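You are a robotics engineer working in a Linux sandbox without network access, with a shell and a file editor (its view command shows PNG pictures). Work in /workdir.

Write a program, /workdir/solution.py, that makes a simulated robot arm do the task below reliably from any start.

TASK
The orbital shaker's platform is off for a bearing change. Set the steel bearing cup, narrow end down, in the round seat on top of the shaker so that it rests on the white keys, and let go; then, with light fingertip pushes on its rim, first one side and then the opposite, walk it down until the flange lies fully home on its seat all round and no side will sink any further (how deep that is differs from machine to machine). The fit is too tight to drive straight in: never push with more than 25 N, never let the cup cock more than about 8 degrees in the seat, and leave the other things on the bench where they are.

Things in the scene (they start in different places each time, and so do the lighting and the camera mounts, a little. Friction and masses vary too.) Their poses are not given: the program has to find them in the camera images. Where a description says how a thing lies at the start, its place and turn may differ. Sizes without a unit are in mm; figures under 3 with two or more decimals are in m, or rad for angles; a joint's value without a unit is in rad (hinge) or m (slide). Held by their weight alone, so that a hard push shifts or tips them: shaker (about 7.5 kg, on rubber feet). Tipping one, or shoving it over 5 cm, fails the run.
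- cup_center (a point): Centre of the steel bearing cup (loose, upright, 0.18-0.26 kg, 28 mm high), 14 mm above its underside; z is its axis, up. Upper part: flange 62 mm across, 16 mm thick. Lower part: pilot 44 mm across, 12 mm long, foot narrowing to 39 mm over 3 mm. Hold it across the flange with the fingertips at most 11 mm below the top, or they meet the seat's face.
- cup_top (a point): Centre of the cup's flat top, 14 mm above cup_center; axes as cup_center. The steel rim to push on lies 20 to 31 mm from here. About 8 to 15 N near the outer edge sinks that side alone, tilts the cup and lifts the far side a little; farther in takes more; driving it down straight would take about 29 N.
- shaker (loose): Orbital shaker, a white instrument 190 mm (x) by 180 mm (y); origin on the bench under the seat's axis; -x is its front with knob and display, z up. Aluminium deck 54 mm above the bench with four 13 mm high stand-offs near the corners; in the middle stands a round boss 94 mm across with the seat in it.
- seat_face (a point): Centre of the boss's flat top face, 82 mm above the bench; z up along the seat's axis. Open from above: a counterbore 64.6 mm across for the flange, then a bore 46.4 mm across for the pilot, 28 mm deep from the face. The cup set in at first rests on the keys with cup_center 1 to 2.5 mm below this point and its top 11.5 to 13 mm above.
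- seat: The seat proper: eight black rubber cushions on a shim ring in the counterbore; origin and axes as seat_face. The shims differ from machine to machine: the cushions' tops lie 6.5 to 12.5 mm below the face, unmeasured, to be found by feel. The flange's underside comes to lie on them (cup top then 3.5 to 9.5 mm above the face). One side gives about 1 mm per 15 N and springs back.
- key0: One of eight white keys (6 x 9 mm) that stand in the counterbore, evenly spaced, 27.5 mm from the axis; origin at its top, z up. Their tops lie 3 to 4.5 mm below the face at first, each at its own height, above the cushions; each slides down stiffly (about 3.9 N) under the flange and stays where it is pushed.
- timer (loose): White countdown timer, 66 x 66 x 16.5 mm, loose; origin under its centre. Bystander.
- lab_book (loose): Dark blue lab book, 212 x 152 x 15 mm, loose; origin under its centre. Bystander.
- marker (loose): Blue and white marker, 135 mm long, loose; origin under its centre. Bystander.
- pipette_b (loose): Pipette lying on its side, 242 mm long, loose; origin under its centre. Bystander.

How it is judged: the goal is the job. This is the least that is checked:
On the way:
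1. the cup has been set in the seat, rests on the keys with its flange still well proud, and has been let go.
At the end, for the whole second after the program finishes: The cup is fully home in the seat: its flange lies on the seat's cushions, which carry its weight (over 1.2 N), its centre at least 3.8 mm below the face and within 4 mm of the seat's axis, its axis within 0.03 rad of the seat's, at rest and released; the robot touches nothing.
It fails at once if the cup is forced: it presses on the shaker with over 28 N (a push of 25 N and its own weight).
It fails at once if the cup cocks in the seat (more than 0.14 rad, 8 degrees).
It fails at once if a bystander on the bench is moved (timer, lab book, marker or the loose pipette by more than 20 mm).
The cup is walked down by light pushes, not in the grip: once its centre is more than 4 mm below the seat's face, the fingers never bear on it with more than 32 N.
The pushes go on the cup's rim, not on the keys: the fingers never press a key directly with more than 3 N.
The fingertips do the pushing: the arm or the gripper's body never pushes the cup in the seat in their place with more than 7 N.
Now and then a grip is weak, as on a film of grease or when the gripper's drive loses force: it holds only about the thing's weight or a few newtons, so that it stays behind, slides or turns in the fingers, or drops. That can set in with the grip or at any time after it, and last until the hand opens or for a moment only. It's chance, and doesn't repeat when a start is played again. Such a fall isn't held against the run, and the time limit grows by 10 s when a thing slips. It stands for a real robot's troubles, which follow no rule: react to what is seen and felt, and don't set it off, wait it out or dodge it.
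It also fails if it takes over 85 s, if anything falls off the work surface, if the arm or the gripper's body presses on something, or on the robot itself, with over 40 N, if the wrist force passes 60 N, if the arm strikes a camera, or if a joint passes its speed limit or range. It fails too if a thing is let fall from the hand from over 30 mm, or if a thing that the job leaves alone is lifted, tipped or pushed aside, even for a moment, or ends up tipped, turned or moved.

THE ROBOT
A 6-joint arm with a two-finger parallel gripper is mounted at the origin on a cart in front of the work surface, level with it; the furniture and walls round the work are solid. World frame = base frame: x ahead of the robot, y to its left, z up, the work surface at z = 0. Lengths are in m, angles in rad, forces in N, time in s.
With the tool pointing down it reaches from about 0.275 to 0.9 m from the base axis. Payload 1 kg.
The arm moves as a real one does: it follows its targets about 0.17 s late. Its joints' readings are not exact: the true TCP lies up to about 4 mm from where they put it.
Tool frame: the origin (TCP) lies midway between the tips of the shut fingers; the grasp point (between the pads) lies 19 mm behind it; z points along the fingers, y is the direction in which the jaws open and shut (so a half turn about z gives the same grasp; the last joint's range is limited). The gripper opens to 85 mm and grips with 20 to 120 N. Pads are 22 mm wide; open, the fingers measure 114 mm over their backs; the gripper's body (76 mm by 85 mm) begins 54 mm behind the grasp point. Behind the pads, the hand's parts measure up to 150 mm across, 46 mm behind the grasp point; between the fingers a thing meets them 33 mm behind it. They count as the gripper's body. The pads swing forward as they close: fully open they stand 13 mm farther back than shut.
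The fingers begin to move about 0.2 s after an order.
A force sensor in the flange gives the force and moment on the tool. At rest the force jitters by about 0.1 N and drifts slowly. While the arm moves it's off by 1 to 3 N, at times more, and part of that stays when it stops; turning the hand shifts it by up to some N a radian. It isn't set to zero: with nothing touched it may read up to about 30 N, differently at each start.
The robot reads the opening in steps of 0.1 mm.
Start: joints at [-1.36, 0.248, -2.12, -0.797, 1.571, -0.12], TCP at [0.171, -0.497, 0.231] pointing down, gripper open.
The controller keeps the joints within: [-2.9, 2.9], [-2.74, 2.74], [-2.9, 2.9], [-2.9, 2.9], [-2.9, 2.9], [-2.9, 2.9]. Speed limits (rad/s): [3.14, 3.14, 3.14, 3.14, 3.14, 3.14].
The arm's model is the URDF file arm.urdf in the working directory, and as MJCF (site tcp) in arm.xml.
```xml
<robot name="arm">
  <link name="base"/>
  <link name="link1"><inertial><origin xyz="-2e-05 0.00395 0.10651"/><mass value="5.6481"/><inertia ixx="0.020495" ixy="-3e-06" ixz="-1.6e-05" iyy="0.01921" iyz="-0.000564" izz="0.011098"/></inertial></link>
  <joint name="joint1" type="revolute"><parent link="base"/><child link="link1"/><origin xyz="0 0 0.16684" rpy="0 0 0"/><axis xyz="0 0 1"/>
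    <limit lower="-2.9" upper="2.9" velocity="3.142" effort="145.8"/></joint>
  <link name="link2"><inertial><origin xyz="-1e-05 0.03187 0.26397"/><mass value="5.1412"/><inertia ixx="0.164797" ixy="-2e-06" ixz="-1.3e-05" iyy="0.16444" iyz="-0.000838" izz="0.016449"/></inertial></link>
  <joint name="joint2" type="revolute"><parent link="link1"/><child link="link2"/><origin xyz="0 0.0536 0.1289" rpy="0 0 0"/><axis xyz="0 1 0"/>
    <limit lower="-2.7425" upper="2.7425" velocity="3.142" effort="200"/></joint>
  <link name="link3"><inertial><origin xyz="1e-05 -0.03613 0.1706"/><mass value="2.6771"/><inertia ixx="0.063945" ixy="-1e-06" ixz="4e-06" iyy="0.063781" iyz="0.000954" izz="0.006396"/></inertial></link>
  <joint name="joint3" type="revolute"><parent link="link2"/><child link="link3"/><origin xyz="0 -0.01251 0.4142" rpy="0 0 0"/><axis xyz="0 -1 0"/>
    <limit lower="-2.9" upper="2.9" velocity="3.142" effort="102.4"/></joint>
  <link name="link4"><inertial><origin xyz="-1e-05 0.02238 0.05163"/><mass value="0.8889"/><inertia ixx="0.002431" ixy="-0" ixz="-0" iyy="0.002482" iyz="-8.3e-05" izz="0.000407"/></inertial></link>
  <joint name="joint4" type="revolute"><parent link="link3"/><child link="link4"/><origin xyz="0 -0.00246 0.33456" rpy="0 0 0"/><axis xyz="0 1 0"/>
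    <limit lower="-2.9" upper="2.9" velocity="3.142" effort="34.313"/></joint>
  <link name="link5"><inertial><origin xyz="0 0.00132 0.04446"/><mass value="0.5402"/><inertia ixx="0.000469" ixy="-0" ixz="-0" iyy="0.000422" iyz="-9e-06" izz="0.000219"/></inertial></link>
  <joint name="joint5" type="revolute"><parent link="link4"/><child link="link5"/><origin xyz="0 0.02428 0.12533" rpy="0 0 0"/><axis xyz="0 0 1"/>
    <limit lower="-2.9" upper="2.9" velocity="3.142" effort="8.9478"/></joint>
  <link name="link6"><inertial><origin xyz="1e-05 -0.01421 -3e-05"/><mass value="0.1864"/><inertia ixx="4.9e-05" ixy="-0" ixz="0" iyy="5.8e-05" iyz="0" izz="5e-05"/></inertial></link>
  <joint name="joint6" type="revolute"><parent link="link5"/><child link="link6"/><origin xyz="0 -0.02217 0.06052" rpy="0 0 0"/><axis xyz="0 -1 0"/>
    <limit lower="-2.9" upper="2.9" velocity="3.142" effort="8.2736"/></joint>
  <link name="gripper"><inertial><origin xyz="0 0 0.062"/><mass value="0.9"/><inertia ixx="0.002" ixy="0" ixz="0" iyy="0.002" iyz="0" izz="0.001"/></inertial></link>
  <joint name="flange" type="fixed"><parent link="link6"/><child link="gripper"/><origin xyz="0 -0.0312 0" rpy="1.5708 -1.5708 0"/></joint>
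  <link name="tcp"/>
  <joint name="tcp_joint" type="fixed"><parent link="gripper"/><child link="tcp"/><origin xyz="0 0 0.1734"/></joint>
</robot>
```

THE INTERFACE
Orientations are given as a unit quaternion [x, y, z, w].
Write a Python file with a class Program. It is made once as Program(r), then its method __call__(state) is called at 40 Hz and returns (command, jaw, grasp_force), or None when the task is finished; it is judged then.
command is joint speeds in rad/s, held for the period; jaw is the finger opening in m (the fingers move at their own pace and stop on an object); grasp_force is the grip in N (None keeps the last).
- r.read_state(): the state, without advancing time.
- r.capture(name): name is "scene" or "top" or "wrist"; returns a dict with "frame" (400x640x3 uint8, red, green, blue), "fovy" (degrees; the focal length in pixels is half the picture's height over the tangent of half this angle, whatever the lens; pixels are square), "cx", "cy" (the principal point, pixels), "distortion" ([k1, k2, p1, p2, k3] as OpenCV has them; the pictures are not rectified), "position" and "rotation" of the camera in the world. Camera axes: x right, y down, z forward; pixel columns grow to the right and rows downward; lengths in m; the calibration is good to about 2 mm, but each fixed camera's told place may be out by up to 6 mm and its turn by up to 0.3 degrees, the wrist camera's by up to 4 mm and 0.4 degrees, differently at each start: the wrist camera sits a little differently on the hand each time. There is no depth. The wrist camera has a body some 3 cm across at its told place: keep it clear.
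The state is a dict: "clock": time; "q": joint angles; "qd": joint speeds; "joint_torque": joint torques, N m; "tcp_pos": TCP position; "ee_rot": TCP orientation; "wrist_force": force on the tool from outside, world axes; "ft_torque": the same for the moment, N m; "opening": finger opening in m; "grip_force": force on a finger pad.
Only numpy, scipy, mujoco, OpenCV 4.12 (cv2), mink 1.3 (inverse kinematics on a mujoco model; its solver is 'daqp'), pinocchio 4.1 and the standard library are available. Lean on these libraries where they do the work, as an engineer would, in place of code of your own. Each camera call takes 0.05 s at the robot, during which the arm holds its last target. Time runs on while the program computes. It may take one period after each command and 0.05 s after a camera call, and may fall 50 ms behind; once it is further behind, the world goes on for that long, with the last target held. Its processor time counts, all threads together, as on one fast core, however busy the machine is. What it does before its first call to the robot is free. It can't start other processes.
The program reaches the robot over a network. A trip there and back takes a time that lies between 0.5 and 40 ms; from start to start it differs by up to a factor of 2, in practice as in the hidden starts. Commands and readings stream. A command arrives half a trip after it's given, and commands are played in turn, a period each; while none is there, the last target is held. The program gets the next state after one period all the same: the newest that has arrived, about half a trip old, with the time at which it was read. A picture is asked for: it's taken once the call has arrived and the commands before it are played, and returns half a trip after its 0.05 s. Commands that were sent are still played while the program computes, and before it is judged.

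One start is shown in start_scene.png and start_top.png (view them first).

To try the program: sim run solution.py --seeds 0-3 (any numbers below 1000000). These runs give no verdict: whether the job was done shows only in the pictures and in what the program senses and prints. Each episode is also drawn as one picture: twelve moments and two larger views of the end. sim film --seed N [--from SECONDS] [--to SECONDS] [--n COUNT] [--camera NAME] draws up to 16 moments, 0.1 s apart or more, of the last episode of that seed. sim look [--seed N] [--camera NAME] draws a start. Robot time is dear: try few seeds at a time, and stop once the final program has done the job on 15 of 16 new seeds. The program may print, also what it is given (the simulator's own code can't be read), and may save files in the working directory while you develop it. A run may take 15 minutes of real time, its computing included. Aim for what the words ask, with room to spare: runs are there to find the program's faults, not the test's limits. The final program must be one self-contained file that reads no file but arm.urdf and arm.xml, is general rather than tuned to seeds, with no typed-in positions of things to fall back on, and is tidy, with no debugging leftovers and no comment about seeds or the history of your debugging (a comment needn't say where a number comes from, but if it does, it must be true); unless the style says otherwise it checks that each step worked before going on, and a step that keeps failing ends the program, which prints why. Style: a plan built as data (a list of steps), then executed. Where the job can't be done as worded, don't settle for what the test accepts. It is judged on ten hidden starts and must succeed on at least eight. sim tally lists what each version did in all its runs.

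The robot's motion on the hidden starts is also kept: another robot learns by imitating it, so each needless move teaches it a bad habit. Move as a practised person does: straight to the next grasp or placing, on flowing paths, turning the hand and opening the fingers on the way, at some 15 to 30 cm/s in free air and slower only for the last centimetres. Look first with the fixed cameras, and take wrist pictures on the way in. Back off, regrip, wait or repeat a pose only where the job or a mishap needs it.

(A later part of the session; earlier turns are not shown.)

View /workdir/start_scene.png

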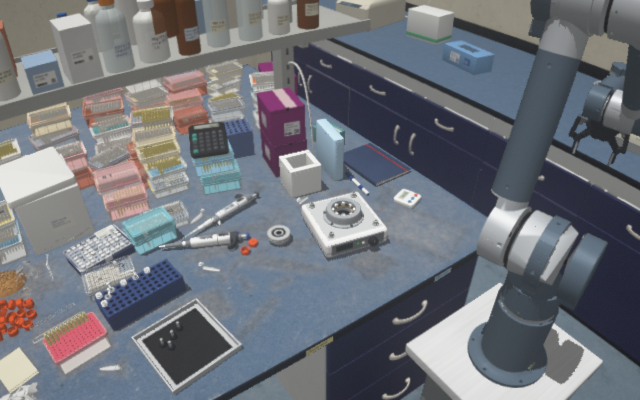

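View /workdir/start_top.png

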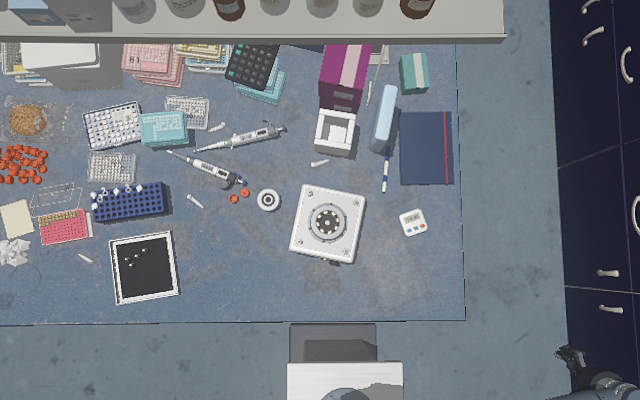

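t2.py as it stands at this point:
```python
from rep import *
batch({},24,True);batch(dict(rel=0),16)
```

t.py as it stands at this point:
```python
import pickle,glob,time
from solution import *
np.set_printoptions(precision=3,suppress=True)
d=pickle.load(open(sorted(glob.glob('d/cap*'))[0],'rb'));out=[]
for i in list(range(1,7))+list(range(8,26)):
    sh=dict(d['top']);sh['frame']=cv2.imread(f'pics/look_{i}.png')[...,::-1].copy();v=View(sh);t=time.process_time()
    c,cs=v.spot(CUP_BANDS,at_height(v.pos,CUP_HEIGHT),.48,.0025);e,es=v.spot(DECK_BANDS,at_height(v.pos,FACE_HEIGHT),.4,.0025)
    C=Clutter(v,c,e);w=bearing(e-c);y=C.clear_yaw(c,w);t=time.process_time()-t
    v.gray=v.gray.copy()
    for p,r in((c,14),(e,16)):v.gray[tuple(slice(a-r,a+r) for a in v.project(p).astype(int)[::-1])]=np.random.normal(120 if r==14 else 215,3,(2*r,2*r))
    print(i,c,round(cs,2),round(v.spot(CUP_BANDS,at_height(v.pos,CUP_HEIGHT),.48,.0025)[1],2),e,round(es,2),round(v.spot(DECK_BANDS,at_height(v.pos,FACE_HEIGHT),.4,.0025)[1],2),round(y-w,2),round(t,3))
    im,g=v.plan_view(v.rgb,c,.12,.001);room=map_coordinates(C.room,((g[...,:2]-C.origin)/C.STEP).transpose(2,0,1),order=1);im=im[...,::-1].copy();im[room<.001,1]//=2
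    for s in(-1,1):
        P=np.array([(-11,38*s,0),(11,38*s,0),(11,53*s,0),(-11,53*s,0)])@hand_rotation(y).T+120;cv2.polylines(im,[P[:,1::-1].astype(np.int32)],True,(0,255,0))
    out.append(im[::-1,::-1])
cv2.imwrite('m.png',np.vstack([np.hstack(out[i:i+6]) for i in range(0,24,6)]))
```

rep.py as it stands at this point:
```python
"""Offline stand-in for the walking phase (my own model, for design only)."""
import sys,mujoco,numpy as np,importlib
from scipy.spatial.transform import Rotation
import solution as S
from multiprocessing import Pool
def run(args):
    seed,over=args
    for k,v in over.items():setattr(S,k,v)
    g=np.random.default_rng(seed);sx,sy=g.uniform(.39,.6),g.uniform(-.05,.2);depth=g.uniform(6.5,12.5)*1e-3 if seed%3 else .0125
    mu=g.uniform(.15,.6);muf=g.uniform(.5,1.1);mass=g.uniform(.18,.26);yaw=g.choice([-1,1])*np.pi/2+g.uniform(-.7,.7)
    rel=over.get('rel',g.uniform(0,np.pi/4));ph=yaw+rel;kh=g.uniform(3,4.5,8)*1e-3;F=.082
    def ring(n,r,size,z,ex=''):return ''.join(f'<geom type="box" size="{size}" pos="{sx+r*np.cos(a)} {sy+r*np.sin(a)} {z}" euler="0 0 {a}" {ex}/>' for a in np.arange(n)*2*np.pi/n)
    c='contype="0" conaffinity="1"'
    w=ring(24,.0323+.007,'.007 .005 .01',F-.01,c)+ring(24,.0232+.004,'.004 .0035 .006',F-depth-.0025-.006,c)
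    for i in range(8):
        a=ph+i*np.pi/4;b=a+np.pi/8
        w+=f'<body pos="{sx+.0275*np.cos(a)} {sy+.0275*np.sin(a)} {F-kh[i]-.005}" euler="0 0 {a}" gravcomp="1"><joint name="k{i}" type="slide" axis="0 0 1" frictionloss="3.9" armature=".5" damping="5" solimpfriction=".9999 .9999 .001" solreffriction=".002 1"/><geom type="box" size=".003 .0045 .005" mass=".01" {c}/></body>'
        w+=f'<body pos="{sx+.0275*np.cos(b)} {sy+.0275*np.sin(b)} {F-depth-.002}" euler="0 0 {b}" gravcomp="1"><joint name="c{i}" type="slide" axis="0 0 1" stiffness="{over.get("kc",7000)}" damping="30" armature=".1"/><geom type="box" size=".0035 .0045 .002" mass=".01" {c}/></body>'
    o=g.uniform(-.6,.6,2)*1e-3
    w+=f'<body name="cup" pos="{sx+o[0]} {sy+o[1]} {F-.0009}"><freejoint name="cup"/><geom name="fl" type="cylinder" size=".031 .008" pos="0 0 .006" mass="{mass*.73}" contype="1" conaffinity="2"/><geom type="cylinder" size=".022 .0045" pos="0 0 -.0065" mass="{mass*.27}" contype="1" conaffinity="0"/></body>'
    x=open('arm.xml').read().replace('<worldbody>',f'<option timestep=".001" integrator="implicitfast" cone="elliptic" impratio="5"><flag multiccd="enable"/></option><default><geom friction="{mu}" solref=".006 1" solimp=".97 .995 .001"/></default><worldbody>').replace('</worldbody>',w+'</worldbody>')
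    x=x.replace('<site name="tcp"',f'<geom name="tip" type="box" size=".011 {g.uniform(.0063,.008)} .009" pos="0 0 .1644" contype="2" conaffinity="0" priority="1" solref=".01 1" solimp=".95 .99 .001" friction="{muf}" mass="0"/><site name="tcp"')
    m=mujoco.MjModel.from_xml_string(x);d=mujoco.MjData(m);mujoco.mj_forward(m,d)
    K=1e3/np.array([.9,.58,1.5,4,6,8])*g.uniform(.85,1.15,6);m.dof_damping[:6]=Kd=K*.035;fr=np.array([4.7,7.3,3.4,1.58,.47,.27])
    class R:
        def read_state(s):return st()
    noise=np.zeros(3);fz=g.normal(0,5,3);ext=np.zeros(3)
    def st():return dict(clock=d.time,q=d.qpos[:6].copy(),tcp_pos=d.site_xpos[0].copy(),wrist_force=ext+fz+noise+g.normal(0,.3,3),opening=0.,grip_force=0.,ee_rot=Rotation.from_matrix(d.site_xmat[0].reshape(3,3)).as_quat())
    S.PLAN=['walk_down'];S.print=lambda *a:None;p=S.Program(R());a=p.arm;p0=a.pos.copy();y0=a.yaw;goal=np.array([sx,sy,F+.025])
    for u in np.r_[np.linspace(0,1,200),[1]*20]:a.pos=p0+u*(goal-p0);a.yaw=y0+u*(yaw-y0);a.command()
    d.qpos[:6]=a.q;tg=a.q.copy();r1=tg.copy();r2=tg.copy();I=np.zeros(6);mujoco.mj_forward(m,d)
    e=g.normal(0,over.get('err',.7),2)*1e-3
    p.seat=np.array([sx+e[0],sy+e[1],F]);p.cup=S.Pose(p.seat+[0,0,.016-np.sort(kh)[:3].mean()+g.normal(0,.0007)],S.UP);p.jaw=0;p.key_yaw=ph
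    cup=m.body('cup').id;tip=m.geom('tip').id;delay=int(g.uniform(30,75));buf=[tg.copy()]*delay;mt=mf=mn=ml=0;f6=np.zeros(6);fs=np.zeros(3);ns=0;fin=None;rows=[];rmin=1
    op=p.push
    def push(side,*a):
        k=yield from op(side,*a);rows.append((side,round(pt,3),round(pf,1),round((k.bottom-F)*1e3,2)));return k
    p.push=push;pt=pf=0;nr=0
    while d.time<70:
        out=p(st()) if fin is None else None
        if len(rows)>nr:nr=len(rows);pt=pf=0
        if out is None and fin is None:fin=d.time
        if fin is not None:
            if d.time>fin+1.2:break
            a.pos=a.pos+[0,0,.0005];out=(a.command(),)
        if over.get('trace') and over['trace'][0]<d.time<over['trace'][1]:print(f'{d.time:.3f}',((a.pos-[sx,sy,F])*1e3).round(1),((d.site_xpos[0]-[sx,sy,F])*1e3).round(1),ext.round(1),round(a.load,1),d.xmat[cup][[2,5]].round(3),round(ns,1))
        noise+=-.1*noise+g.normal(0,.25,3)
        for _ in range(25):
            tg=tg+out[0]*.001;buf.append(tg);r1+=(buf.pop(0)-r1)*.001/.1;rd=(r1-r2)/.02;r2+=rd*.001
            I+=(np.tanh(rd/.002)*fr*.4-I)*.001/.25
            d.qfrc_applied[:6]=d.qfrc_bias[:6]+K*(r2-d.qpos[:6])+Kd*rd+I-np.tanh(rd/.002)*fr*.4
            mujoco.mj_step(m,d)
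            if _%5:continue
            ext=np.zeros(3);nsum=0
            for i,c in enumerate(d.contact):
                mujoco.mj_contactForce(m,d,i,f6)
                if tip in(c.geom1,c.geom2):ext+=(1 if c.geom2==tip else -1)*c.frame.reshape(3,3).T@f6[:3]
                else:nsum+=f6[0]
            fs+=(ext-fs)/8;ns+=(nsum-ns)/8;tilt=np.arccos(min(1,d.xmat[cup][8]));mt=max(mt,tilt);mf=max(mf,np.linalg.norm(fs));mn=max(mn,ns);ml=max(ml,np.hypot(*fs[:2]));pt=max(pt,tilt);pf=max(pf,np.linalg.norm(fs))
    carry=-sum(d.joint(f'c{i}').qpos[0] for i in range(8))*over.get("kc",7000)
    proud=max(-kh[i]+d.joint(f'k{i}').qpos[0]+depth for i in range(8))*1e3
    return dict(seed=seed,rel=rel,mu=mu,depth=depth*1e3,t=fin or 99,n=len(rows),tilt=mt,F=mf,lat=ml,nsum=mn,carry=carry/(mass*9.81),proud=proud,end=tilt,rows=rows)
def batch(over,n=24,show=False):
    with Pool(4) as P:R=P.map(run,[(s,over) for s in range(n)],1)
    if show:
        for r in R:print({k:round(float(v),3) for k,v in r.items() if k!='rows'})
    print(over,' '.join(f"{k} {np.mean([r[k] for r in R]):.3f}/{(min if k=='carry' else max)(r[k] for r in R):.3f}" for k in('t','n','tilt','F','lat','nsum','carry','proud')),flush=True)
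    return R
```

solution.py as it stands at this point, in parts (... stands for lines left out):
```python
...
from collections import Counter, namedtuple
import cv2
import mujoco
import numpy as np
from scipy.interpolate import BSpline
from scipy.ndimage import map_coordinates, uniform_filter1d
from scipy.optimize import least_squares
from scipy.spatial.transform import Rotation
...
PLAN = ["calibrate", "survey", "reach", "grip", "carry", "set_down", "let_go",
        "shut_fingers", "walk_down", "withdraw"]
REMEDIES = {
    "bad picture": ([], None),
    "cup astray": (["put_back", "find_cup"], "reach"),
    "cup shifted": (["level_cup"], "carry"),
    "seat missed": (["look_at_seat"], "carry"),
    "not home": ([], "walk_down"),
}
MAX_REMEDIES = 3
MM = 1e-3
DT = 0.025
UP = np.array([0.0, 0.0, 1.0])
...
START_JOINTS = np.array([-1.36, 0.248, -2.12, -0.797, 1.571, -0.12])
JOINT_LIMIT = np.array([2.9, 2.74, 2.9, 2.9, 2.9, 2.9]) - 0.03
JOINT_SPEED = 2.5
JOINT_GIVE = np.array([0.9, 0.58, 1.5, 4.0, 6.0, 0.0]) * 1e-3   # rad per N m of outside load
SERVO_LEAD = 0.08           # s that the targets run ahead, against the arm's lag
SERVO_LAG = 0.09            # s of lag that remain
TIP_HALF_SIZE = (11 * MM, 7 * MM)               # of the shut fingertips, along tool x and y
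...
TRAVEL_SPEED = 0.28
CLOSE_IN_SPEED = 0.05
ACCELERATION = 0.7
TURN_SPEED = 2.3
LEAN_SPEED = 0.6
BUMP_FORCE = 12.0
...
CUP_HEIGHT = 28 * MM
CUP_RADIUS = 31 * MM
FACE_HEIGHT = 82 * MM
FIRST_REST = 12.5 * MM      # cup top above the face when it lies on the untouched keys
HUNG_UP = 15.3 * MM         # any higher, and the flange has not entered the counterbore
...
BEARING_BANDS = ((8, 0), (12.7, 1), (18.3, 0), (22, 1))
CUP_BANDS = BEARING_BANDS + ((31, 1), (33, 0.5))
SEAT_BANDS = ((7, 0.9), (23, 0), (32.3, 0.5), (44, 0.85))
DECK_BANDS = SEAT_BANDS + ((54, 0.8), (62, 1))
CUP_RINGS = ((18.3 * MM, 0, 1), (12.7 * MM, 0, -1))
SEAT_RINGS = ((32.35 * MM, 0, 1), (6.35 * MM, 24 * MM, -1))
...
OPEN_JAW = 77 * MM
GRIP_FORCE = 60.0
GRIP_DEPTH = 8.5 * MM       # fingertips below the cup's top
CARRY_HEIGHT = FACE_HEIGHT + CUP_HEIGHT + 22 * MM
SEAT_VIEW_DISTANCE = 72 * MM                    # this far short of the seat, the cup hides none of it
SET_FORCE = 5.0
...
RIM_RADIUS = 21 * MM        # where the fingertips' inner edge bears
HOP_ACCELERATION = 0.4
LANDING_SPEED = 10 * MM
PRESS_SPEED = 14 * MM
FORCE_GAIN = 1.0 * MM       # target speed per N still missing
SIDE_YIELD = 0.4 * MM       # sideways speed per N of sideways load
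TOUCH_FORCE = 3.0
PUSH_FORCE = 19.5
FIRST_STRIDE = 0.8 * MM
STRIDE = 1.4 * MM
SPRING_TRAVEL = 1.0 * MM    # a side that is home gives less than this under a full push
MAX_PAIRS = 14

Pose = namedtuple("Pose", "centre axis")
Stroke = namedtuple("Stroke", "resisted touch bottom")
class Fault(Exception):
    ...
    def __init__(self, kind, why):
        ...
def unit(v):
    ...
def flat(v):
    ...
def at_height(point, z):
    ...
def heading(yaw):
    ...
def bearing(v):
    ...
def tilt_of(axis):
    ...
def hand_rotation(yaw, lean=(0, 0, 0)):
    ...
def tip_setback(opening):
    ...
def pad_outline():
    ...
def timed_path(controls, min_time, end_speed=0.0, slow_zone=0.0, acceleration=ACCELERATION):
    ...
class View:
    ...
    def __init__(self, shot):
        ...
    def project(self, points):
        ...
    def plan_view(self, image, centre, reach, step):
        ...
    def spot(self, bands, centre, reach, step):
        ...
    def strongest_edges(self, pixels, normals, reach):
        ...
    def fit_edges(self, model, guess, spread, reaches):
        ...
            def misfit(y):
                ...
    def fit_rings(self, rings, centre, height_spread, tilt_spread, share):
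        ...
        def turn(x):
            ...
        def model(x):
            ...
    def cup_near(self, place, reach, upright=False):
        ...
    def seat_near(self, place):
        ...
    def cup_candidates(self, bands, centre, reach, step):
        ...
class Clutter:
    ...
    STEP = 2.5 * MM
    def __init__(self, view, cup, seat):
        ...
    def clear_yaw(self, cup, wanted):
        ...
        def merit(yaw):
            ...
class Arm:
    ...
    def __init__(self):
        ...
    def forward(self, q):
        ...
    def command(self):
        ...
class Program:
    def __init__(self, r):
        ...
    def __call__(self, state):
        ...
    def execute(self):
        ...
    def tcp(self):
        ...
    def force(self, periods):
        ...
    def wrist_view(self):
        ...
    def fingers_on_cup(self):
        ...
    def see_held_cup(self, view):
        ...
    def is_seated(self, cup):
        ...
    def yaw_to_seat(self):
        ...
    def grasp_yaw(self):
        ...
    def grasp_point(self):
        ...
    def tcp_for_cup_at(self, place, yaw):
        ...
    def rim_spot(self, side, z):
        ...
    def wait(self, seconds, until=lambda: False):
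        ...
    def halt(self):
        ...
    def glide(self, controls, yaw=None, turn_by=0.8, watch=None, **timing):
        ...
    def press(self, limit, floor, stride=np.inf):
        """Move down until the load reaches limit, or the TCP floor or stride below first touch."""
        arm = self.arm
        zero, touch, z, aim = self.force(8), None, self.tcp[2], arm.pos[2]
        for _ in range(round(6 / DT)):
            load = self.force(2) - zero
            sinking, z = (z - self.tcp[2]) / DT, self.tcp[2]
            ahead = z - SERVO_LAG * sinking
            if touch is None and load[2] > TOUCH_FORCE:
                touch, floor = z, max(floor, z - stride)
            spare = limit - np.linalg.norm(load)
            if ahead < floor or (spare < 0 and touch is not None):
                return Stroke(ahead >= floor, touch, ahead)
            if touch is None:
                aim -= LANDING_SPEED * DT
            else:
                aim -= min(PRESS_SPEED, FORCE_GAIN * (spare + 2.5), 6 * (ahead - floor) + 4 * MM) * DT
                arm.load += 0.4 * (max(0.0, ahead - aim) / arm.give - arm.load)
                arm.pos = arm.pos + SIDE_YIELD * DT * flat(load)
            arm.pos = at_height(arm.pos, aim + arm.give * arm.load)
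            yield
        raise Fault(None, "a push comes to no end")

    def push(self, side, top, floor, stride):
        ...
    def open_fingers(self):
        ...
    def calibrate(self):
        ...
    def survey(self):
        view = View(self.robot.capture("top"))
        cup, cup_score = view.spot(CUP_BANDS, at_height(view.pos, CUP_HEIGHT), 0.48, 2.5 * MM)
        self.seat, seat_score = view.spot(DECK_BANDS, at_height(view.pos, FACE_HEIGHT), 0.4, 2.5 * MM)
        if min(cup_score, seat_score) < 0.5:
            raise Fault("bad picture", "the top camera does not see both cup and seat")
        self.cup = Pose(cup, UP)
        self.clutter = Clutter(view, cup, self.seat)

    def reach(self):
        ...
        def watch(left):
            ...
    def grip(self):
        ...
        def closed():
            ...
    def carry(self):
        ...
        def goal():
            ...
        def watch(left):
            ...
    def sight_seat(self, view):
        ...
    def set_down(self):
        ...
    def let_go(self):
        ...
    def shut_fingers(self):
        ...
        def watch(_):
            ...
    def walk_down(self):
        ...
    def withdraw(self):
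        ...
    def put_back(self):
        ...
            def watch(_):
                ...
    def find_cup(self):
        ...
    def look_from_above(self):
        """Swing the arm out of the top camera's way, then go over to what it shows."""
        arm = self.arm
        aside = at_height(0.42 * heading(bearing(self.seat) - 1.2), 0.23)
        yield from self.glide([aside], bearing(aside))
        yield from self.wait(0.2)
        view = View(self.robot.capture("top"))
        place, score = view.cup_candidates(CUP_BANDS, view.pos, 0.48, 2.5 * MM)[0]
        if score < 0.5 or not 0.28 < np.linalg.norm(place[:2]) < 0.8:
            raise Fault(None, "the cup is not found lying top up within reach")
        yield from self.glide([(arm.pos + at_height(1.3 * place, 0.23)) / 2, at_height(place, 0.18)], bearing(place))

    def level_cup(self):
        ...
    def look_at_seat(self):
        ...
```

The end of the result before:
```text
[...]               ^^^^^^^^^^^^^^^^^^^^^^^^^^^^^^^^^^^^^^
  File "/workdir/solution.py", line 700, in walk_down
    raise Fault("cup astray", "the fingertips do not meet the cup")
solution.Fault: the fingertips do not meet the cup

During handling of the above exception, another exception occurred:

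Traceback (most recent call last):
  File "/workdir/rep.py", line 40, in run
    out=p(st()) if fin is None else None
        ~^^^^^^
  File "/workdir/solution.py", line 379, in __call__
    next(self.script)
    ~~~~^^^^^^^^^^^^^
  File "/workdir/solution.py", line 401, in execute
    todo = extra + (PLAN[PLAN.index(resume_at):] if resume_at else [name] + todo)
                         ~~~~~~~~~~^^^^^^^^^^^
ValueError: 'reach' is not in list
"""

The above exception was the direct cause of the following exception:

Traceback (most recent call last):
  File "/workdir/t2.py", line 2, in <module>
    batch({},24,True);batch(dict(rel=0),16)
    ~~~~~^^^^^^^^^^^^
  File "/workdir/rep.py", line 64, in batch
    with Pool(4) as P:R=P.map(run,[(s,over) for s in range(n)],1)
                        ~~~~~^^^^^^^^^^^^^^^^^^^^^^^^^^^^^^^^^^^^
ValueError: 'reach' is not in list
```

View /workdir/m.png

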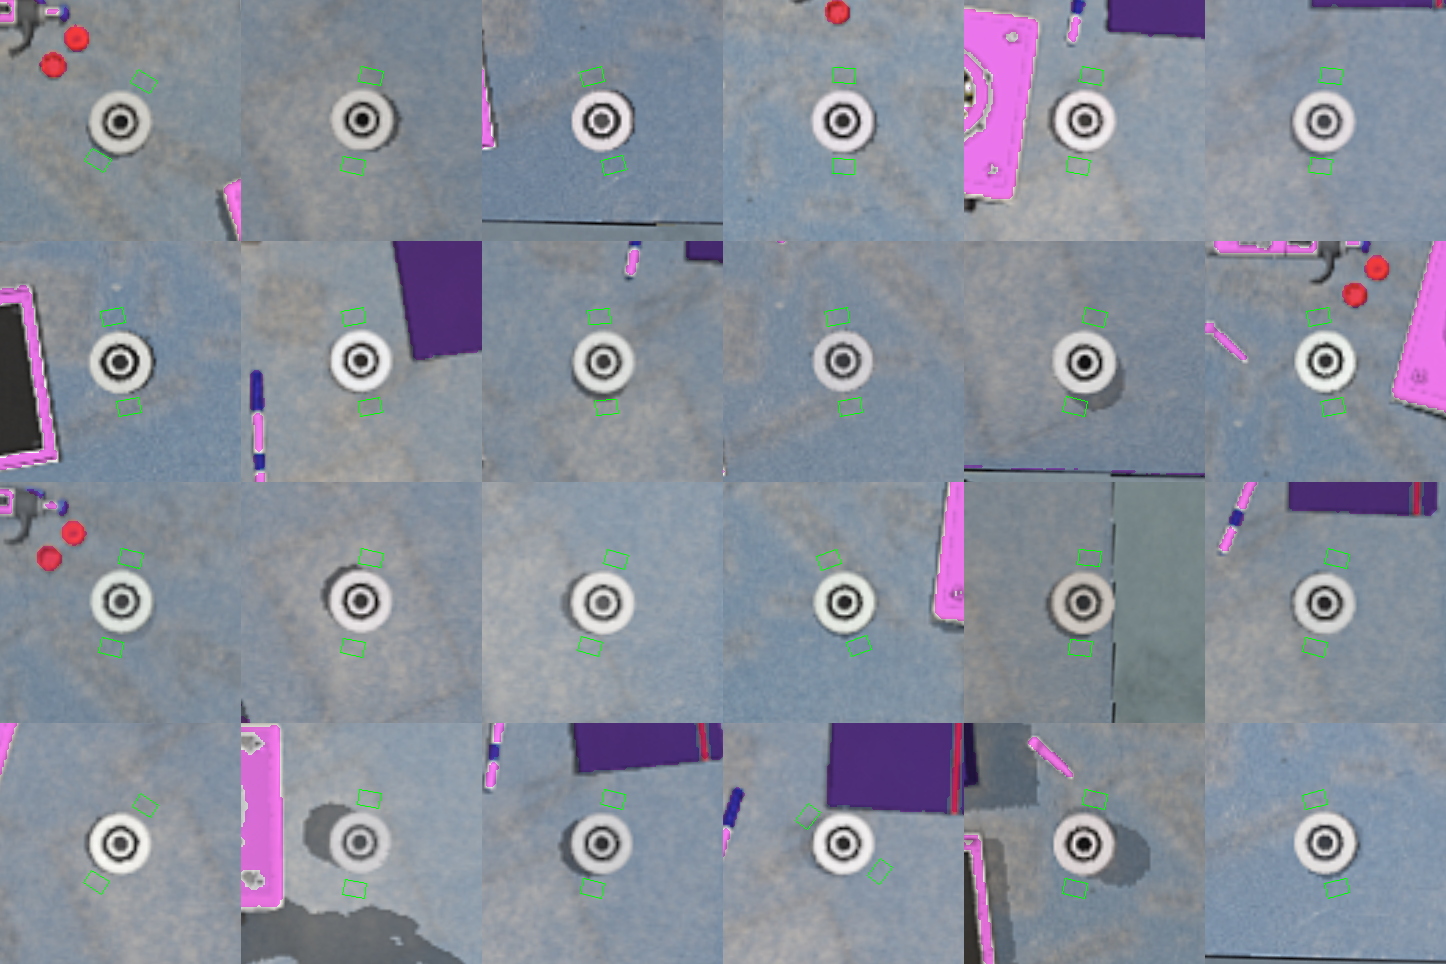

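```bash
cd /workdir; export OMP_NUM_THREADS=1 OPENBLAS_NUM_THREADS=1; python - <<'E'
s=open('/workdir/solution.py').read()
s=s.replace("""            ahead = z - SERVO_LAG * sinking
            if touch is None and load[2] > TOUCH_FORCE:
                touch, floor = z, max(floor, z - stride)
""","""            ahead = z if touch is None else z - SERVO_LAG * np.clip(sinking, 0, LANDING_SPEED)
            if touch is None and load[2] > TOUCH_FORCE:
                touch, floor = z, max(floor, z - stride)
""").replace("FIRST_STRIDE = 0.8","FIRST_STRIDE = 1.0").replace("min(cup_score, seat_score) < 0.5","min(cup_score, seat_score) < 0.6").replace("score < 0.5 or","score < 0.6 or")
open('/workdir/solution.py','w').write(s)
E
python t2.py; cat > t3.py <<'E'
import pickle,glob
import solution
from solution import *
d=pickle.load(open(sorted(glob.glob('d/cap*'))[0],'rb'));mt=cv2.matchTemplate
def spy(*a):
    s=mt(*a);t=s.copy();i,j=np.unravel_index(s.argmax(),s.shape);t[max(i-24,0):i+24,max(j-24,0):j+24]=0;print(f'{s.max():.2f}/{t.max():.2f}',end=' ');return s
cv2.matchTemplate=spy
for i in list(range(1,7))+list(range(8,26)):
    sh=dict(d['top']);sh['frame']=cv2.imread(f'pics/look_{i}.png')[...,::-1].copy();v=View(sh)
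    v.spot(CUP_BANDS,at_height(v.pos,CUP_HEIGHT),.48,.0025);v.spot(DECK_BANDS,at_height(v.pos,FACE_HEIGHT),.4,.0025);print('|',end=' ')
E
python t3.py
```

```text
{'seed': 0.0, 'rel': 0.573, 'mu': 0.168, 'depth': 12.5, 't': 37.825, 'n': 18.0, 'tilt': 0.099, 'F': 24.995, 'lat': 5.972, 'nsum': 30.183, 'carry': 1.0, 'proud': -0.243, 'end': 0.0}
{'seed': 1.0, 'rel': 0.432, 'mu': 0.577, 'depth': 7.365, 't': 20.8, 'n': 11.0, 'tilt': 0.077, 'F': 25.274, 'lat': 8.362, 'nsum': 27.356, 'carry': 1.0, 'proud': -0.201, 'end': 0.0}
{'seed': 2.0, 'rel': 0.216, 'mu': 0.191, 'depth': 11.385, 't': 31.45, 'n': 16.0, 'tilt': 0.053, 'F': 25.951, 'lat': 8.814, 'nsum': 30.741, 'carry': 1.0, 'proud': -0.307, 'end': 0.0}
{'seed': 3.0, 'rel': 0.125, 'mu': 0.511, 'depth': 12.5, 't': 34.925, 'n': 18.0, 'tilt': 0.063, 'F': 25.495, 'lat': 9.043, 'nsum': 33.35, 'carry': 1.0, 'proud': -0.203, 'end': 0.0}
{'seed': 4.0, 'rel': 0.685, 'mu': 0.186, 'depth': 12.357, 't': 40.575, 'n': 18.0, 'tilt': 0.069, 'F': 23.349, 'lat': 4.975, 'nsum': 27.306, 'carry': 1.0, 'proud': -0.218, 'end': 0.0}
{'seed': 5.0, 'rel': 0.038, 'mu': 0.279, 'depth': 9.592, 't': 27.325, 'n': 12.0, 'tilt': 0.094, 'F': 24.887, 'lat': 6.286, 'nsum': 29.59, 'carry': 1.0, 'proud': -0.296, 'end': 0.0}
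{'seed': 6.0, 'rel': 0.259, 'mu': 0.316, 'depth': 12.5, 't': 33.2, 'n': 16.0, 'tilt': 0.057, 'F': 23.516, 'lat': 6.263, 'nsum': 30.92, 'carry': 1.0, 'proud': -0.169, 'end': 0.0}
{'seed': 7.0, 'rel': 0.626, 'mu': 0.251, 'depth': 11.154, 't': 32.95, 'n': 15.0, 'tilt': 0.06, 'F': 23.488, 'lat': 7.669, 'nsum': 30.736, 'carry': 1.0, 'proud': -0.195, 'end': 0.0}
{'seed': 8.0, 'rel': 0.084, 'mu': 0.505, 'depth': 8.412, 't': 26.55, 'n': 12.0, 'tilt': 0.06, 'F': 24.211, 'lat': 9.532, 'nsum': 32.066, 'carry': 1.0, 'proud': -0.215, 'end': 0.0}
{'seed': 9.0, 'rel': 0.721, 'mu': 0.421, 'depth': 12.5, 't': 42.4, 'n': 20.0, 'tilt': 0.072, 'F': 25.381, 'lat': 9.911, 'nsum': 31.887, 'carry': 1.0, 'proud': -0.251, 'end': 0.0}
{'seed': 10.0, 'rel': 0.334, 'mu': 0.217, 'depth': 11.471, 't': 34.45, 'n': 16.0, 'tilt': 0.055, 'F': 23.681, 'lat': 6.446, 'nsum': 30.475, 'carry': 1.0, 'proud': -0.263, 'end': 0.0}
{'seed': 11.0, 'rel': 0.745, 'mu': 0.163, 'depth': 10.109, 't': 24.975, 'n': 13.0, 'tilt': 0.061, 'F': 25.552, 'lat': 6.345, 'nsum': 30.182, 'carry': 1.0, 'proud': -0.23, 'end': 0.0}
{'seed': 12.0, 'rel': 0.09, 'mu': 0.235, 'depth': 12.5, 't': 34.85, 'n': 18.0, 'tilt': 0.077, 'F': 22.9, 'lat': 6.066, 'nsum': 30.947, 'carry': 1.0, 'proud': -0.116, 'end': 0.0}
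{'seed': 13.0, 'rel': 0.715, 'mu': 0.268, 'depth': 11.366, 't': 35.325, 'n': 16.0, 'tilt': 0.072, 'F': 23.955, 'lat': 7.298, 'nsum': 30.972, 'carry': 1.0, 'proud': -0.34, 'end': 0.0}
{'seed': 14.0, 'rel': 0.367, 'mu': 0.537, 'depth': 10.716, 't': 33.3, 'n': 16.0, 'tilt': 0.051, 'F': 24.04, 'lat': 8.217, 'nsum': 27.274, 'carry': 1.0, 'proud': -0.195, 'end': 0.0}
{'seed': 15.0, 'rel': 0.271, 'mu': 0.305, 'depth': 12.5, 't': 37.3, 'n': 18.0, 'tilt': 0.114, 'F': 25.579, 'lat': 5.697, 'nsum': 28.915, 'carry': 1.0, 'proud': -0.267, 'end': 0.0}
{'seed': 16.0, 'rel': 0.035, 'mu': 0.307, 'depth': 7.064, 't': 21.675, 'n': 10.0, 'tilt': 0.058, 'F': 24.81, 'lat': 5.947, 'nsum': 29.606, 'carry': 1.0, 'proud': -0.357, 'end': 0.0}
{'seed': 17.0, 'rel': 0.578, 'mu': 0.316, 'depth': 9.846, 't': 28.45, 'n': 14.0, 'tilt': 0.125, 'F': 24.049, 'lat': 6.525, 'nsum': 29.066, 'carry': 1.0, 'proud': -0.295, 'end': 0.0}
{'seed': 18.0, 'rel': 0.453, 'mu': 0.276, 'depth': 12.5, 't': 35.325, 'n': 18.0, 'tilt': 0.135, 'F': 25.462, 'lat': 6.456, 'nsum': 33.795, 'carry': 1.0, 'proud': -0.285, 'end': 0.0}
{'seed': 19.0, 'rel': 0.245, 'mu': 0.177, 'depth': 8.143, 't': 23.525, 'n': 11.0, 'tilt': 0.052, 'F': 24.721, 'lat': 7.325, 'nsum': 31.475, 'carry': 1.0, 'proud': -0.25, 'end': 0.0}
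{'seed': 20.0, 'rel': 0.545, 'mu': 0.385, 'depth': 7.23, 't': 19.575, 'n': 10.0, 'tilt': 0.052, 'F': 24.058, 'lat': 5.955, 'nsum': 31.688, 'carry': 1.0, 'proud': -0.191, 'end': 0.0}
{'seed': 21.0, 'rel': 0.088, 'mu': 0.469, 'depth': 12.5, 't': 36.6, 'n': 16.0, 'tilt': 0.058, 'F': 25.142, 'lat': 7.011, 'nsum': 29.354, 'carry': 1.0, 'proud': -0.283, 'end': 0.0}
{'seed': 22.0, 'rel': 0.04, 'mu': 0.444, 'depth': 7.031, 't': 16.6, 'n': 8.0, 'tilt': 0.048, 'F': 24.431, 'lat': 6.147, 'nsum': 31.76, 'carry': 1.0, 'proud': -0.245, 'end': 0.0}
{'seed': 23.0, 'rel': 0.563, 'mu': 0.201, 'depth': 7.272, 't': 20.95, 'n': 10.0, 'tilt': 0.079, 'F': 23.489, 'lat': 7.899, 'nsum': 30.455, 'carry': 1.0, 'proud': -0.152, 'end': 0.0}
{} t 30.454/42.400 n 14.583/20.000 tilt 0.073/0.135 F 24.517/25.951 lat 7.090/9.911 nsum 30.421/33.795 carry 1.000/1.000 proud -0.240/-0.116
{'rel': 0} t 33.092/39.775 n 15.625/18.000 tilt 0.082/0.157 F 24.408/26.519 lat 7.469/10.168 nsum 31.027/36.921 carry 1.000/1.000 proud -0.237/-0.158
0.88/0.54 0.87/0.54 | 0.86/0.54 0.79/0.53 | 0.82/0.54 0.81/0.54 | 0.85/0.54 0.87/0.55 | 0.81/0.54 0.83/0.54 | 0.81/0.53 0.84/0.54 | 0.86/0.55 0.85/0.54 | 0.86/0.55 0.84/0.54 | 0.82/0.54 0.83/0.54 | 0.89/0.55 0.83/0.55 | 0.87/0.54 0.83/0.54 | 0.86/0.55 0.83/0.53 | 0.84/0.55 0.81/0.56 | 0.84/0.55 0.84/0.60 | 0.87/0.55 0.83/0.54 | 0.85/0.54 0.86/0.54 | 0.87/0.55 0.85/0.54 | 0.85/0.54 0.86/0.53 | 0.86/0.54 0.85/0.54 | 0.81/0.54 0.78/0.54 | 0.85/0.54 0.83/0.54 | 0.86/0.54 0.87/0.58 | 0.83/0.54 0.83/0.53 | 0.85/0.54 0.84/0.54 |
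```

```bash
cd /workdir; export OMP_NUM_THREADS=1 OPENBLAS_NUM_THREADS=1; sed -i "s/rows.append((side,round(pt,3)/rows.append((round(d.time,1),side,round(pt,3)/; s/proud=proud,/proud=proud,ex=e[0]*1e3,ey=e[1]*1e3,/" rep.py; cat > t2.py <<'E'
from rep import *
np.set_printoptions(suppress=True)
with Pool(4) as P:R=P.map(run,[(18,{}),(17,{}),(15,{}),(0,{})])
for r in R:print(r['ex'],r['ey'],[tuple(map(float,x)) for x in r['rows']])
r=R[0];t=max(r['rows'],key=lambda x:x[2])[0];run((18,dict(trace=(t-1.5,t+.4))))
E
python t2.py
```

```text
-0.46102216231558824 0.48756595497903854 [(1.2, 0.0, 0.034, 8.1, 11.44), (2.7, 2.0, 0.02, 9.3, 11.32), (4.6, 1.0, 0.032, 15.5, 9.8), (6.7, 3.0, 0.135, 15.4, 10.0), (8.8, 0.0, 0.021, 16.0, 8.58), (10.6, 2.0, 0.055, 13.1, 8.47), (12.1, 1.0, 0.034, 11.3, 6.94), (14.4, 3.0, 0.035, 17.7, 7.16), (16.4, 0.0, 0.037, 20.3, 5.74), (18.6, 2.0, 0.067, 17.6, 5.68), (20.5, 1.0, 0.026, 18.2, 4.05), (22.9, 3.0, 0.041, 17.7, 4.21), (25.0, 0.0, 0.023, 19.3, 3.26), (27.3, 2.0, 0.03, 22.2, 3.05), (29.1, 1.0, 0.011, 25.5, 2.92), (31.4, 3.0, 0.011, 23.3, 2.95), (33.3, 0.0, 0.007, 25.4, 2.92), (35.3, 2.0, 0.009, 23.7, 2.89)]
-1.522484161708164 -1.4570799976213347 [(1.0, 0.0, 0.005, 4.6, 11.58), (2.4, 2.0, 0.014, 7.9, 11.61), (4.3, 1.0, 0.048, 15.1, 9.76), (6.7, 3.0, 0.125, 18.2, 10.2), (8.8, 0.0, 0.013, 19.1, 8.79), (10.4, 2.0, 0.04, 15.7, 8.75), (12.3, 1.0, 0.056, 11.9, 6.9), (14.7, 3.0, 0.076, 18.1, 7.38), (16.9, 0.0, 0.03, 19.8, 6.11), (19.2, 2.0, 0.034, 20.8, 5.98), (21.5, 1.0, 0.024, 19.2, 5.45), (23.9, 3.0, 0.019, 24.0, 5.68), (26.0, 0.0, 0.005, 23.4, 5.62), (28.5, 2.0, 0.008, 22.0, 5.35)]
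0.05444176572671479 -0.5690848450142167 [(1.2, 0.0, 0.027, 6.4, 11.45), (2.7, 2.0, 0.01, 9.2, 11.33), (4.6, 1.0, 0.03, 15.5, 9.84), (6.7, 3.0, 0.114, 15.7, 10.0), (8.6, 0.0, 0.019, 15.9, 8.55), (10.7, 2.0, 0.033, 12.7, 8.54), (12.7, 1.0, 0.042, 15.0, 6.88), (15.1, 3.0, 0.054, 18.5, 7.04), (17.3, 0.0, 0.03, 20.3, 5.37), (19.6, 2.0, 0.055, 18.1, 5.55), (21.5, 1.0, 0.032, 16.1, 3.99), (24.0, 3.0, 0.038, 18.6, 4.19), (26.1, 0.0, 0.025, 19.8, 3.0), (28.5, 2.0, 0.026, 19.8, 3.13), (30.6, 1.0, 0.012, 22.8, 2.88), (32.9, 3.0, 0.012, 24.3, 3.03), (35.1, 0.0, 0.009, 23.7, 2.82), (37.3, 2.0, 0.011, 25.6, 2.78)]
-0.32040807796713744 0.1541365864290346 [(0.8, 0.0, 0.015, 3.7, 11.29), (2.2, 2.0, 0.016, 5.7, 11.21), (4.1, 1.0, 0.047, 17.2, 9.83), (6.4, 3.0, 0.099, 17.9, 9.85), (8.4, 0.0, 0.034, 18.0, 8.16), (10.8, 2.0, 0.048, 17.2, 8.42), (12.9, 1.0, 0.027, 18.2, 6.97), (15.3, 3.0, 0.044, 17.9, 6.94), (17.5, 0.0, 0.028, 18.8, 5.56), (19.9, 2.0, 0.054, 17.5, 5.43), (21.9, 1.0, 0.022, 17.7, 4.15), (24.2, 3.0, 0.031, 17.2, 4.13), (26.6, 0.0, 0.028, 21.4, 3.06), (29.1, 2.0, 0.033, 24.6, 3.21), (31.3, 1.0, 0.008, 23.8, 2.84), (33.6, 3.0, 0.01, 25.0, 3.02), (35.6, 0.0, 0.006, 22.8, 2.87), (37.8, 2.0, 0.009, 21.8, 2.79)]
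5.200 [17.6  4.2 21. ] [ 3.2  1.3 23.6] [0. 0. 0.] 0.0 [-0.083 -0.026] 2.5
5.225 [19.8  4.7 20.9] [ 6.7  2.  23.4] [0. 0. 0.] 0.0 [-0.083 -0.026] 2.5
5.250 [21.7  5.1 20.7] [10.   2.6 23.1] [0. 0. 0.] 0.0 [-0.083 -0.026] 2.5
5.275 [23.3  5.4 20.3] [13.1  3.2 22.7] [0. 0. 0.] 0.0 [-0.083 -0.026] 2.5
5.300 [24.7  5.7 19.9] [15.9  3.7 22.3] [0. 0. 0.] 0.0 [-0.083 -0.026] 2.5
5.325 [25.8  5.9 19.2] [18.3  4.2 21.9] [0. 0. 0.] 0.0 [-0.083 -0.026] 2.5
5.350 [26.5  6.  18.3] [20.4  4.6 21.5] [0. 0. 0.] 0.0 [-0.083 -0.026] 2.5
5.375 [26.8  6.1 17.3] [22.3  5.  21.2] [0. 0. 0.] 0.0 [-0.083 -0.026] 2.5
5.400 [26.9  6.1 16.3] [23.9  5.3 20.9] [0. 0. 0.] 0.0 [-0.083 -0.026] 2.5
5.425 [27.   6.1 15.5] [25.3  5.6 20.6] [0. 0. 0.] 0.0 [-0.083 -0.026] 2.5
5.450 [27.   6.1 14.9] [26.6  5.9 20.2] [0. 0. 0.] 0.0 [-0.083 -0.026] 2.5
5.475 [27.   6.1 14.5] [27.3  6.1 19.6] [0. 0. 0.] 0.0 [-0.083 -0.026] 2.5
5.500 [27.   6.1 14.4] [27.8  6.2 18.7] [0. 0. 0.] 0.0 [-0.083 -0.026] 2.5
5.525 [27.   6.1 14.2] [27.9  6.3 17.6] [0. 0. 0.] 0.0 [-0.083 -0.026] 2.5
5.550 [27.   6.1 13.9] [27.6  6.4 16.4] [0. 0. 0.] 0.0 [-0.083 -0.026] 2.5
5.575 [27.   6.1 13.7] [27.1  6.5 15.1] [0. 0. 0.] 0.0 [-0.083 -0.026] 2.5
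5.600 [27.   6.1 13.4] [26.5  6.5 13.9] [0. 0. 0.] 0.0 [-0.083 -0.026] 2.5
5.625 [27.   6.1 13.2] [25.9  6.5 13. ] [0.9 0.2 1.6] 0.0 [-0.054 -0.021] 3.1
5.650 [27.   6.1 12.9] [25.7  6.5 12.6] [0.5 0.1 1. ] 0.0 [-0.038 -0.016] 3.2
5.675 [27.   6.1 12.7] [25.8  6.5 12.5] [-0.2  0.   0.4] 0.0 [-0.035 -0.015] 3.1
5.700 [27.   6.1 12.4] [26.1  6.5 12.8] [-0.4 -0.   0.7] 0.0 [-0.044 -0.018] 3.1
5.725 [27.   6.1 12.2] [26.7  6.6 13.1] [-0.4 -0.   0.7] 0.0 [-0.059 -0.022] 3.0
5.750 [27.   6.1 11.9] [27.3  6.6 13.5] [-0.2  0.   0.3] 0.0 [-0.074 -0.025] 2.9
5.775 [27.   6.1 11.7] [27.9  6.6 13.8] [0. 0. 0.] 0.0 [-0.079 -0.026] 3.0
5.800 [27.   6.1 11.4] [28.3  6.6 13.9] [0. 0. 0.] 0.0 [-0.079 -0.026] 2.9
5.825 [27.   6.1 11.2] [28.5  6.6 13.9] [0. 0. 0.] 0.0 [-0.08  -0.026] 2.9
5.850 [27.   6.1 10.9] [28.6  6.6 13.6] [0.6 0.1 1.1] 0.0 [-0.077 -0.026] 3.0
5.875 [27.   6.1 10.7] [28.6  6.5 13.3] [0.7 0.2 1.3] 0.0 [-0.066 -0.023] 3.4
5.900 [27.   6.1 10.4] [28.5  6.5 12.9] [0. 0. 0.] 0.0 [-0.053 -0.02 ] 3.4
5.925 [27.   6.1 10.2] [28.5  6.5 12.6] [0.7 0.2 1.4] 0.0 [-0.039 -0.016] 3.5
5.950 [27.   6.1  9.9] [28.4  6.5 12.3] [0.7 0.2 1.4] 0.0 [-0.026 -0.012] 3.7
5.975 [27.   6.1  9.7] [28.3  6.5 11.9] [0.7 0.2 1.3] 0.0 [-0.012 -0.008] 3.8
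6.000 [27.   6.1 10.3] [28.2  6.5 11.6] [1.7 0.3 5. ] 2.2 [-0.001 -0.002] 4.0
6.025 [27.   6.1 10.5] [28.4  6.5 11.6] [-2.4 -0.4  6.4] 3.5 [ 0.005 -0.001] 6.3
6.050 [27.   6.1 10.7] [28.5  6.5 11.6] [-2.6 -0.3  7. ] 4.8 [ 0.004 -0.001] 7.7
6.075 [26.9  6.1 10.9] [28.5  6.6 11.6] [-2.6 -0.3  6.9] 5.9 [ 0.004 -0.001] 8.5
6.100 [26.9  6.  11. ] [28.6  6.6 11.6] [-2.4 -0.3  6.4] 7.0 [ 0.004 -0.001] 8.7
6.125 [26.9  6.  10.9] [28.6  6.6 11.5] [-3.3 -0.4 12.4] 7.4 [ 0.004 -0.   ] 10.7
6.150 [26.9  6.  10.8] [28.6  6.6 11.4] [-2.7 -0.8 12.7] 7.7 [0.002 0.   ] 13.0
6.175 [26.9  6.  10.9] [28.6  6.6 11.4] [-1.3 -0.5 11.6] 8.4 [0.002 0.   ] 13.8
6.200 [26.9  6.  11. ] [28.6  6.6 11.4] [ 1.7 -0.1  8.5] 9.2 [-0. -0.] 13.1
6.225 [26.9  5.9 11. ] [28.5  6.6 11.5] [2.  0.2 4.2] 9.9 [-0.004 -0.001] 10.6
6.250 [27.   5.9 11. ] [28.2  6.5 11.5] [1.7 0.3 3.7] 10.8 [-0.004 -0.001] 8.6
6.275 [27.   5.9 11. ] [27.8  6.5 11.5] [3.  0.7 5.6] 11.6 [-0.003 -0.001] 8.3
6.300 [27.   5.9 11. ] [27.5  6.4 11.5] [0. 0. 0.] 12.3 [-0.003 -0.001] 8.8
6.325 [27.1  5.9 11. ] [27.2  6.4 11.5] [3.1 0.7 5.9] 13.0 [-0.003 -0.001] 9.6
6.350 [27.1  5.9 11. ] [27.2  6.3 11.5] [3.3 0.9 6.2] 13.7 [-0.003 -0.001] 10.4
6.375 [27.1  5.9 10.9] [27.1  6.4 11.4] [3.  0.9 6.8] 14.3 [-0.003 -0.001] 11.5
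6.400 [27.2  5.9 10.9] [27.2  6.4 11.4] [ 0.9  0.7 10.7] 14.9 [ 0. -0.] 11.9
6.425 [27.2  5.9 10.9] [27.2  6.4 11.4] [ 0.2  0.6 12.6] 15.4 [ 0.    -0.001] 13.4
6.450 [27.2  5.9 10.9] [27.2  6.3 11.3] [ 0.8  0.7 12.3] 16.0 [ 0.    -0.001] 14.0
6.475 [27.2  5.9 10.9] [27.2  6.3 11.3] [ 0.8  0.9 13. ] 16.6 [ 0.    -0.001] 14.9
6.500 [27.2  5.9 10.9] [27.2  6.3 11.3] [ 0.9  1.1 13.4] 17.0 [ 0.001 -0.001] 15.7
6.525 [27.3  5.9 10.9] [27.2  6.3 11.3] [ 1.1  1.3 13.8] 17.4 [ 0.001 -0.001] 16.5
6.550 [27.3  5.9 10.8] [27.2  6.3 11.2] [ 1.9  1.3 13.7] 17.6 [ 0.001 -0.001] 17.0
6.575 [27.3  5.9 10.7] [27.2  6.3 11.1] [ 0.6  1.1 13.8] 17.8 [ 0.001 -0.002] 16.7
6.600 [27.3  5.9 10.6] [27.2  6.3 11. ] [ 0.8  1.1 13.9] 18.0 [ 0.001 -0.002] 17.3
6.625 [27.3  5.9 10.6] [27.2  6.3 11. ] [ 2.6  1.7 13.8] 18.2 [ 0.001 -0.002] 17.9
6.650 [27.3  5.9 10.5] [27.2  6.3 10.9] [ 2.5  1.5 14.1] 18.5 [ 0.002 -0.002] 18.1
6.675 [27.4  5.9 10.4] [27.2  6.3 10.8] [ 5.5  2.3 14.4] 18.6 [ 0.001 -0.002] 18.7
6.700 [27.4  5.9 10.2] [27.2  6.3 10.7] [ 4.8  2.  14. ] 18.5 [ 0.001 -0.001] 19.2
6.725 [27.4  5.9 10.3] [27.2  6.3 10.5] [ 4.3  1.9 13.9] 16.5 [ 0.002 -0.001] 19.4
6.750 [27.4  5.9 10.4] [27.2  6.3 10.4] [ 4.1  1.9 13.5] 14.5 [ 0.002 -0.001] 19.8
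6.775 [27.4  5.9 10.6] [27.2  6.3 10.3] [ 5.1  1.9 13.8] 12.5 [ 0.002 -0.001] 19.3
6.800 [27.4  5.9 11. ] [27.2  6.3 10.2] [ 5.9  2.1 14.5] 10.5 [ 0.002 -0.001] 19.9
6.825 [27.3  6.  11.6] [27.1  6.3 10.1] [ 5.1  2.  15. ] 8.5 [ 0.002 -0.001] 20.7
6.850 [27.   6.2 12.4] [27.1  6.3  9.9] [ 5.   2.  14.6] 6.5 [ 0.002 -0.001] 20.6
6.875 [26.5  6.5 13.4] [27.2  6.3  9.7] [ 2.3  1.9 15.6] 4.5 [ 0.004 -0.   ] 21.0
6.900 [25.8  7.1 14.4] [27.2  6.3  9.7] [ 1.4  1.9 14.8] 2.5 [0.005 0.001] 21.6
6.925 [24.8  7.9 15.3] [27.1  6.3  9.7] [3.6 2.5 7.9] 0.5 [0.004 0.   ] 18.4
6.950 [23.4  8.9 16.2] [27.   6.1  9.9] [1.5 1.3 3.7] 0.0 [0.004 0.   ] 14.0
6.975 [21.9 10.1 17. ] [26.2  5.6  9.9] [0. 0. 0.] 0.0 [0.003 0.   ] 8.7
7.000 [20.1 11.4 17.7] [25.2  5.3 10. ] [0. 0. 0.] 0.0 [0.003 0.   ] 5.8
7.025 [18.  13.  18.3] [24.6  5.4 10.8] [0. 0. 0.] 0.0 [0.003 0.   ] 4.2
7.050 [15.8 14.7 18.8] [24.3  5.9 12.2] [0. 0. 0.] 0.0 [0.003 0.   ] 3.5
7.075 [13.3 16.5 19.2] [24.1  6.8 14. ] [0. 0. 0.] 0.0 [0.003 0.   ] 3.0
```

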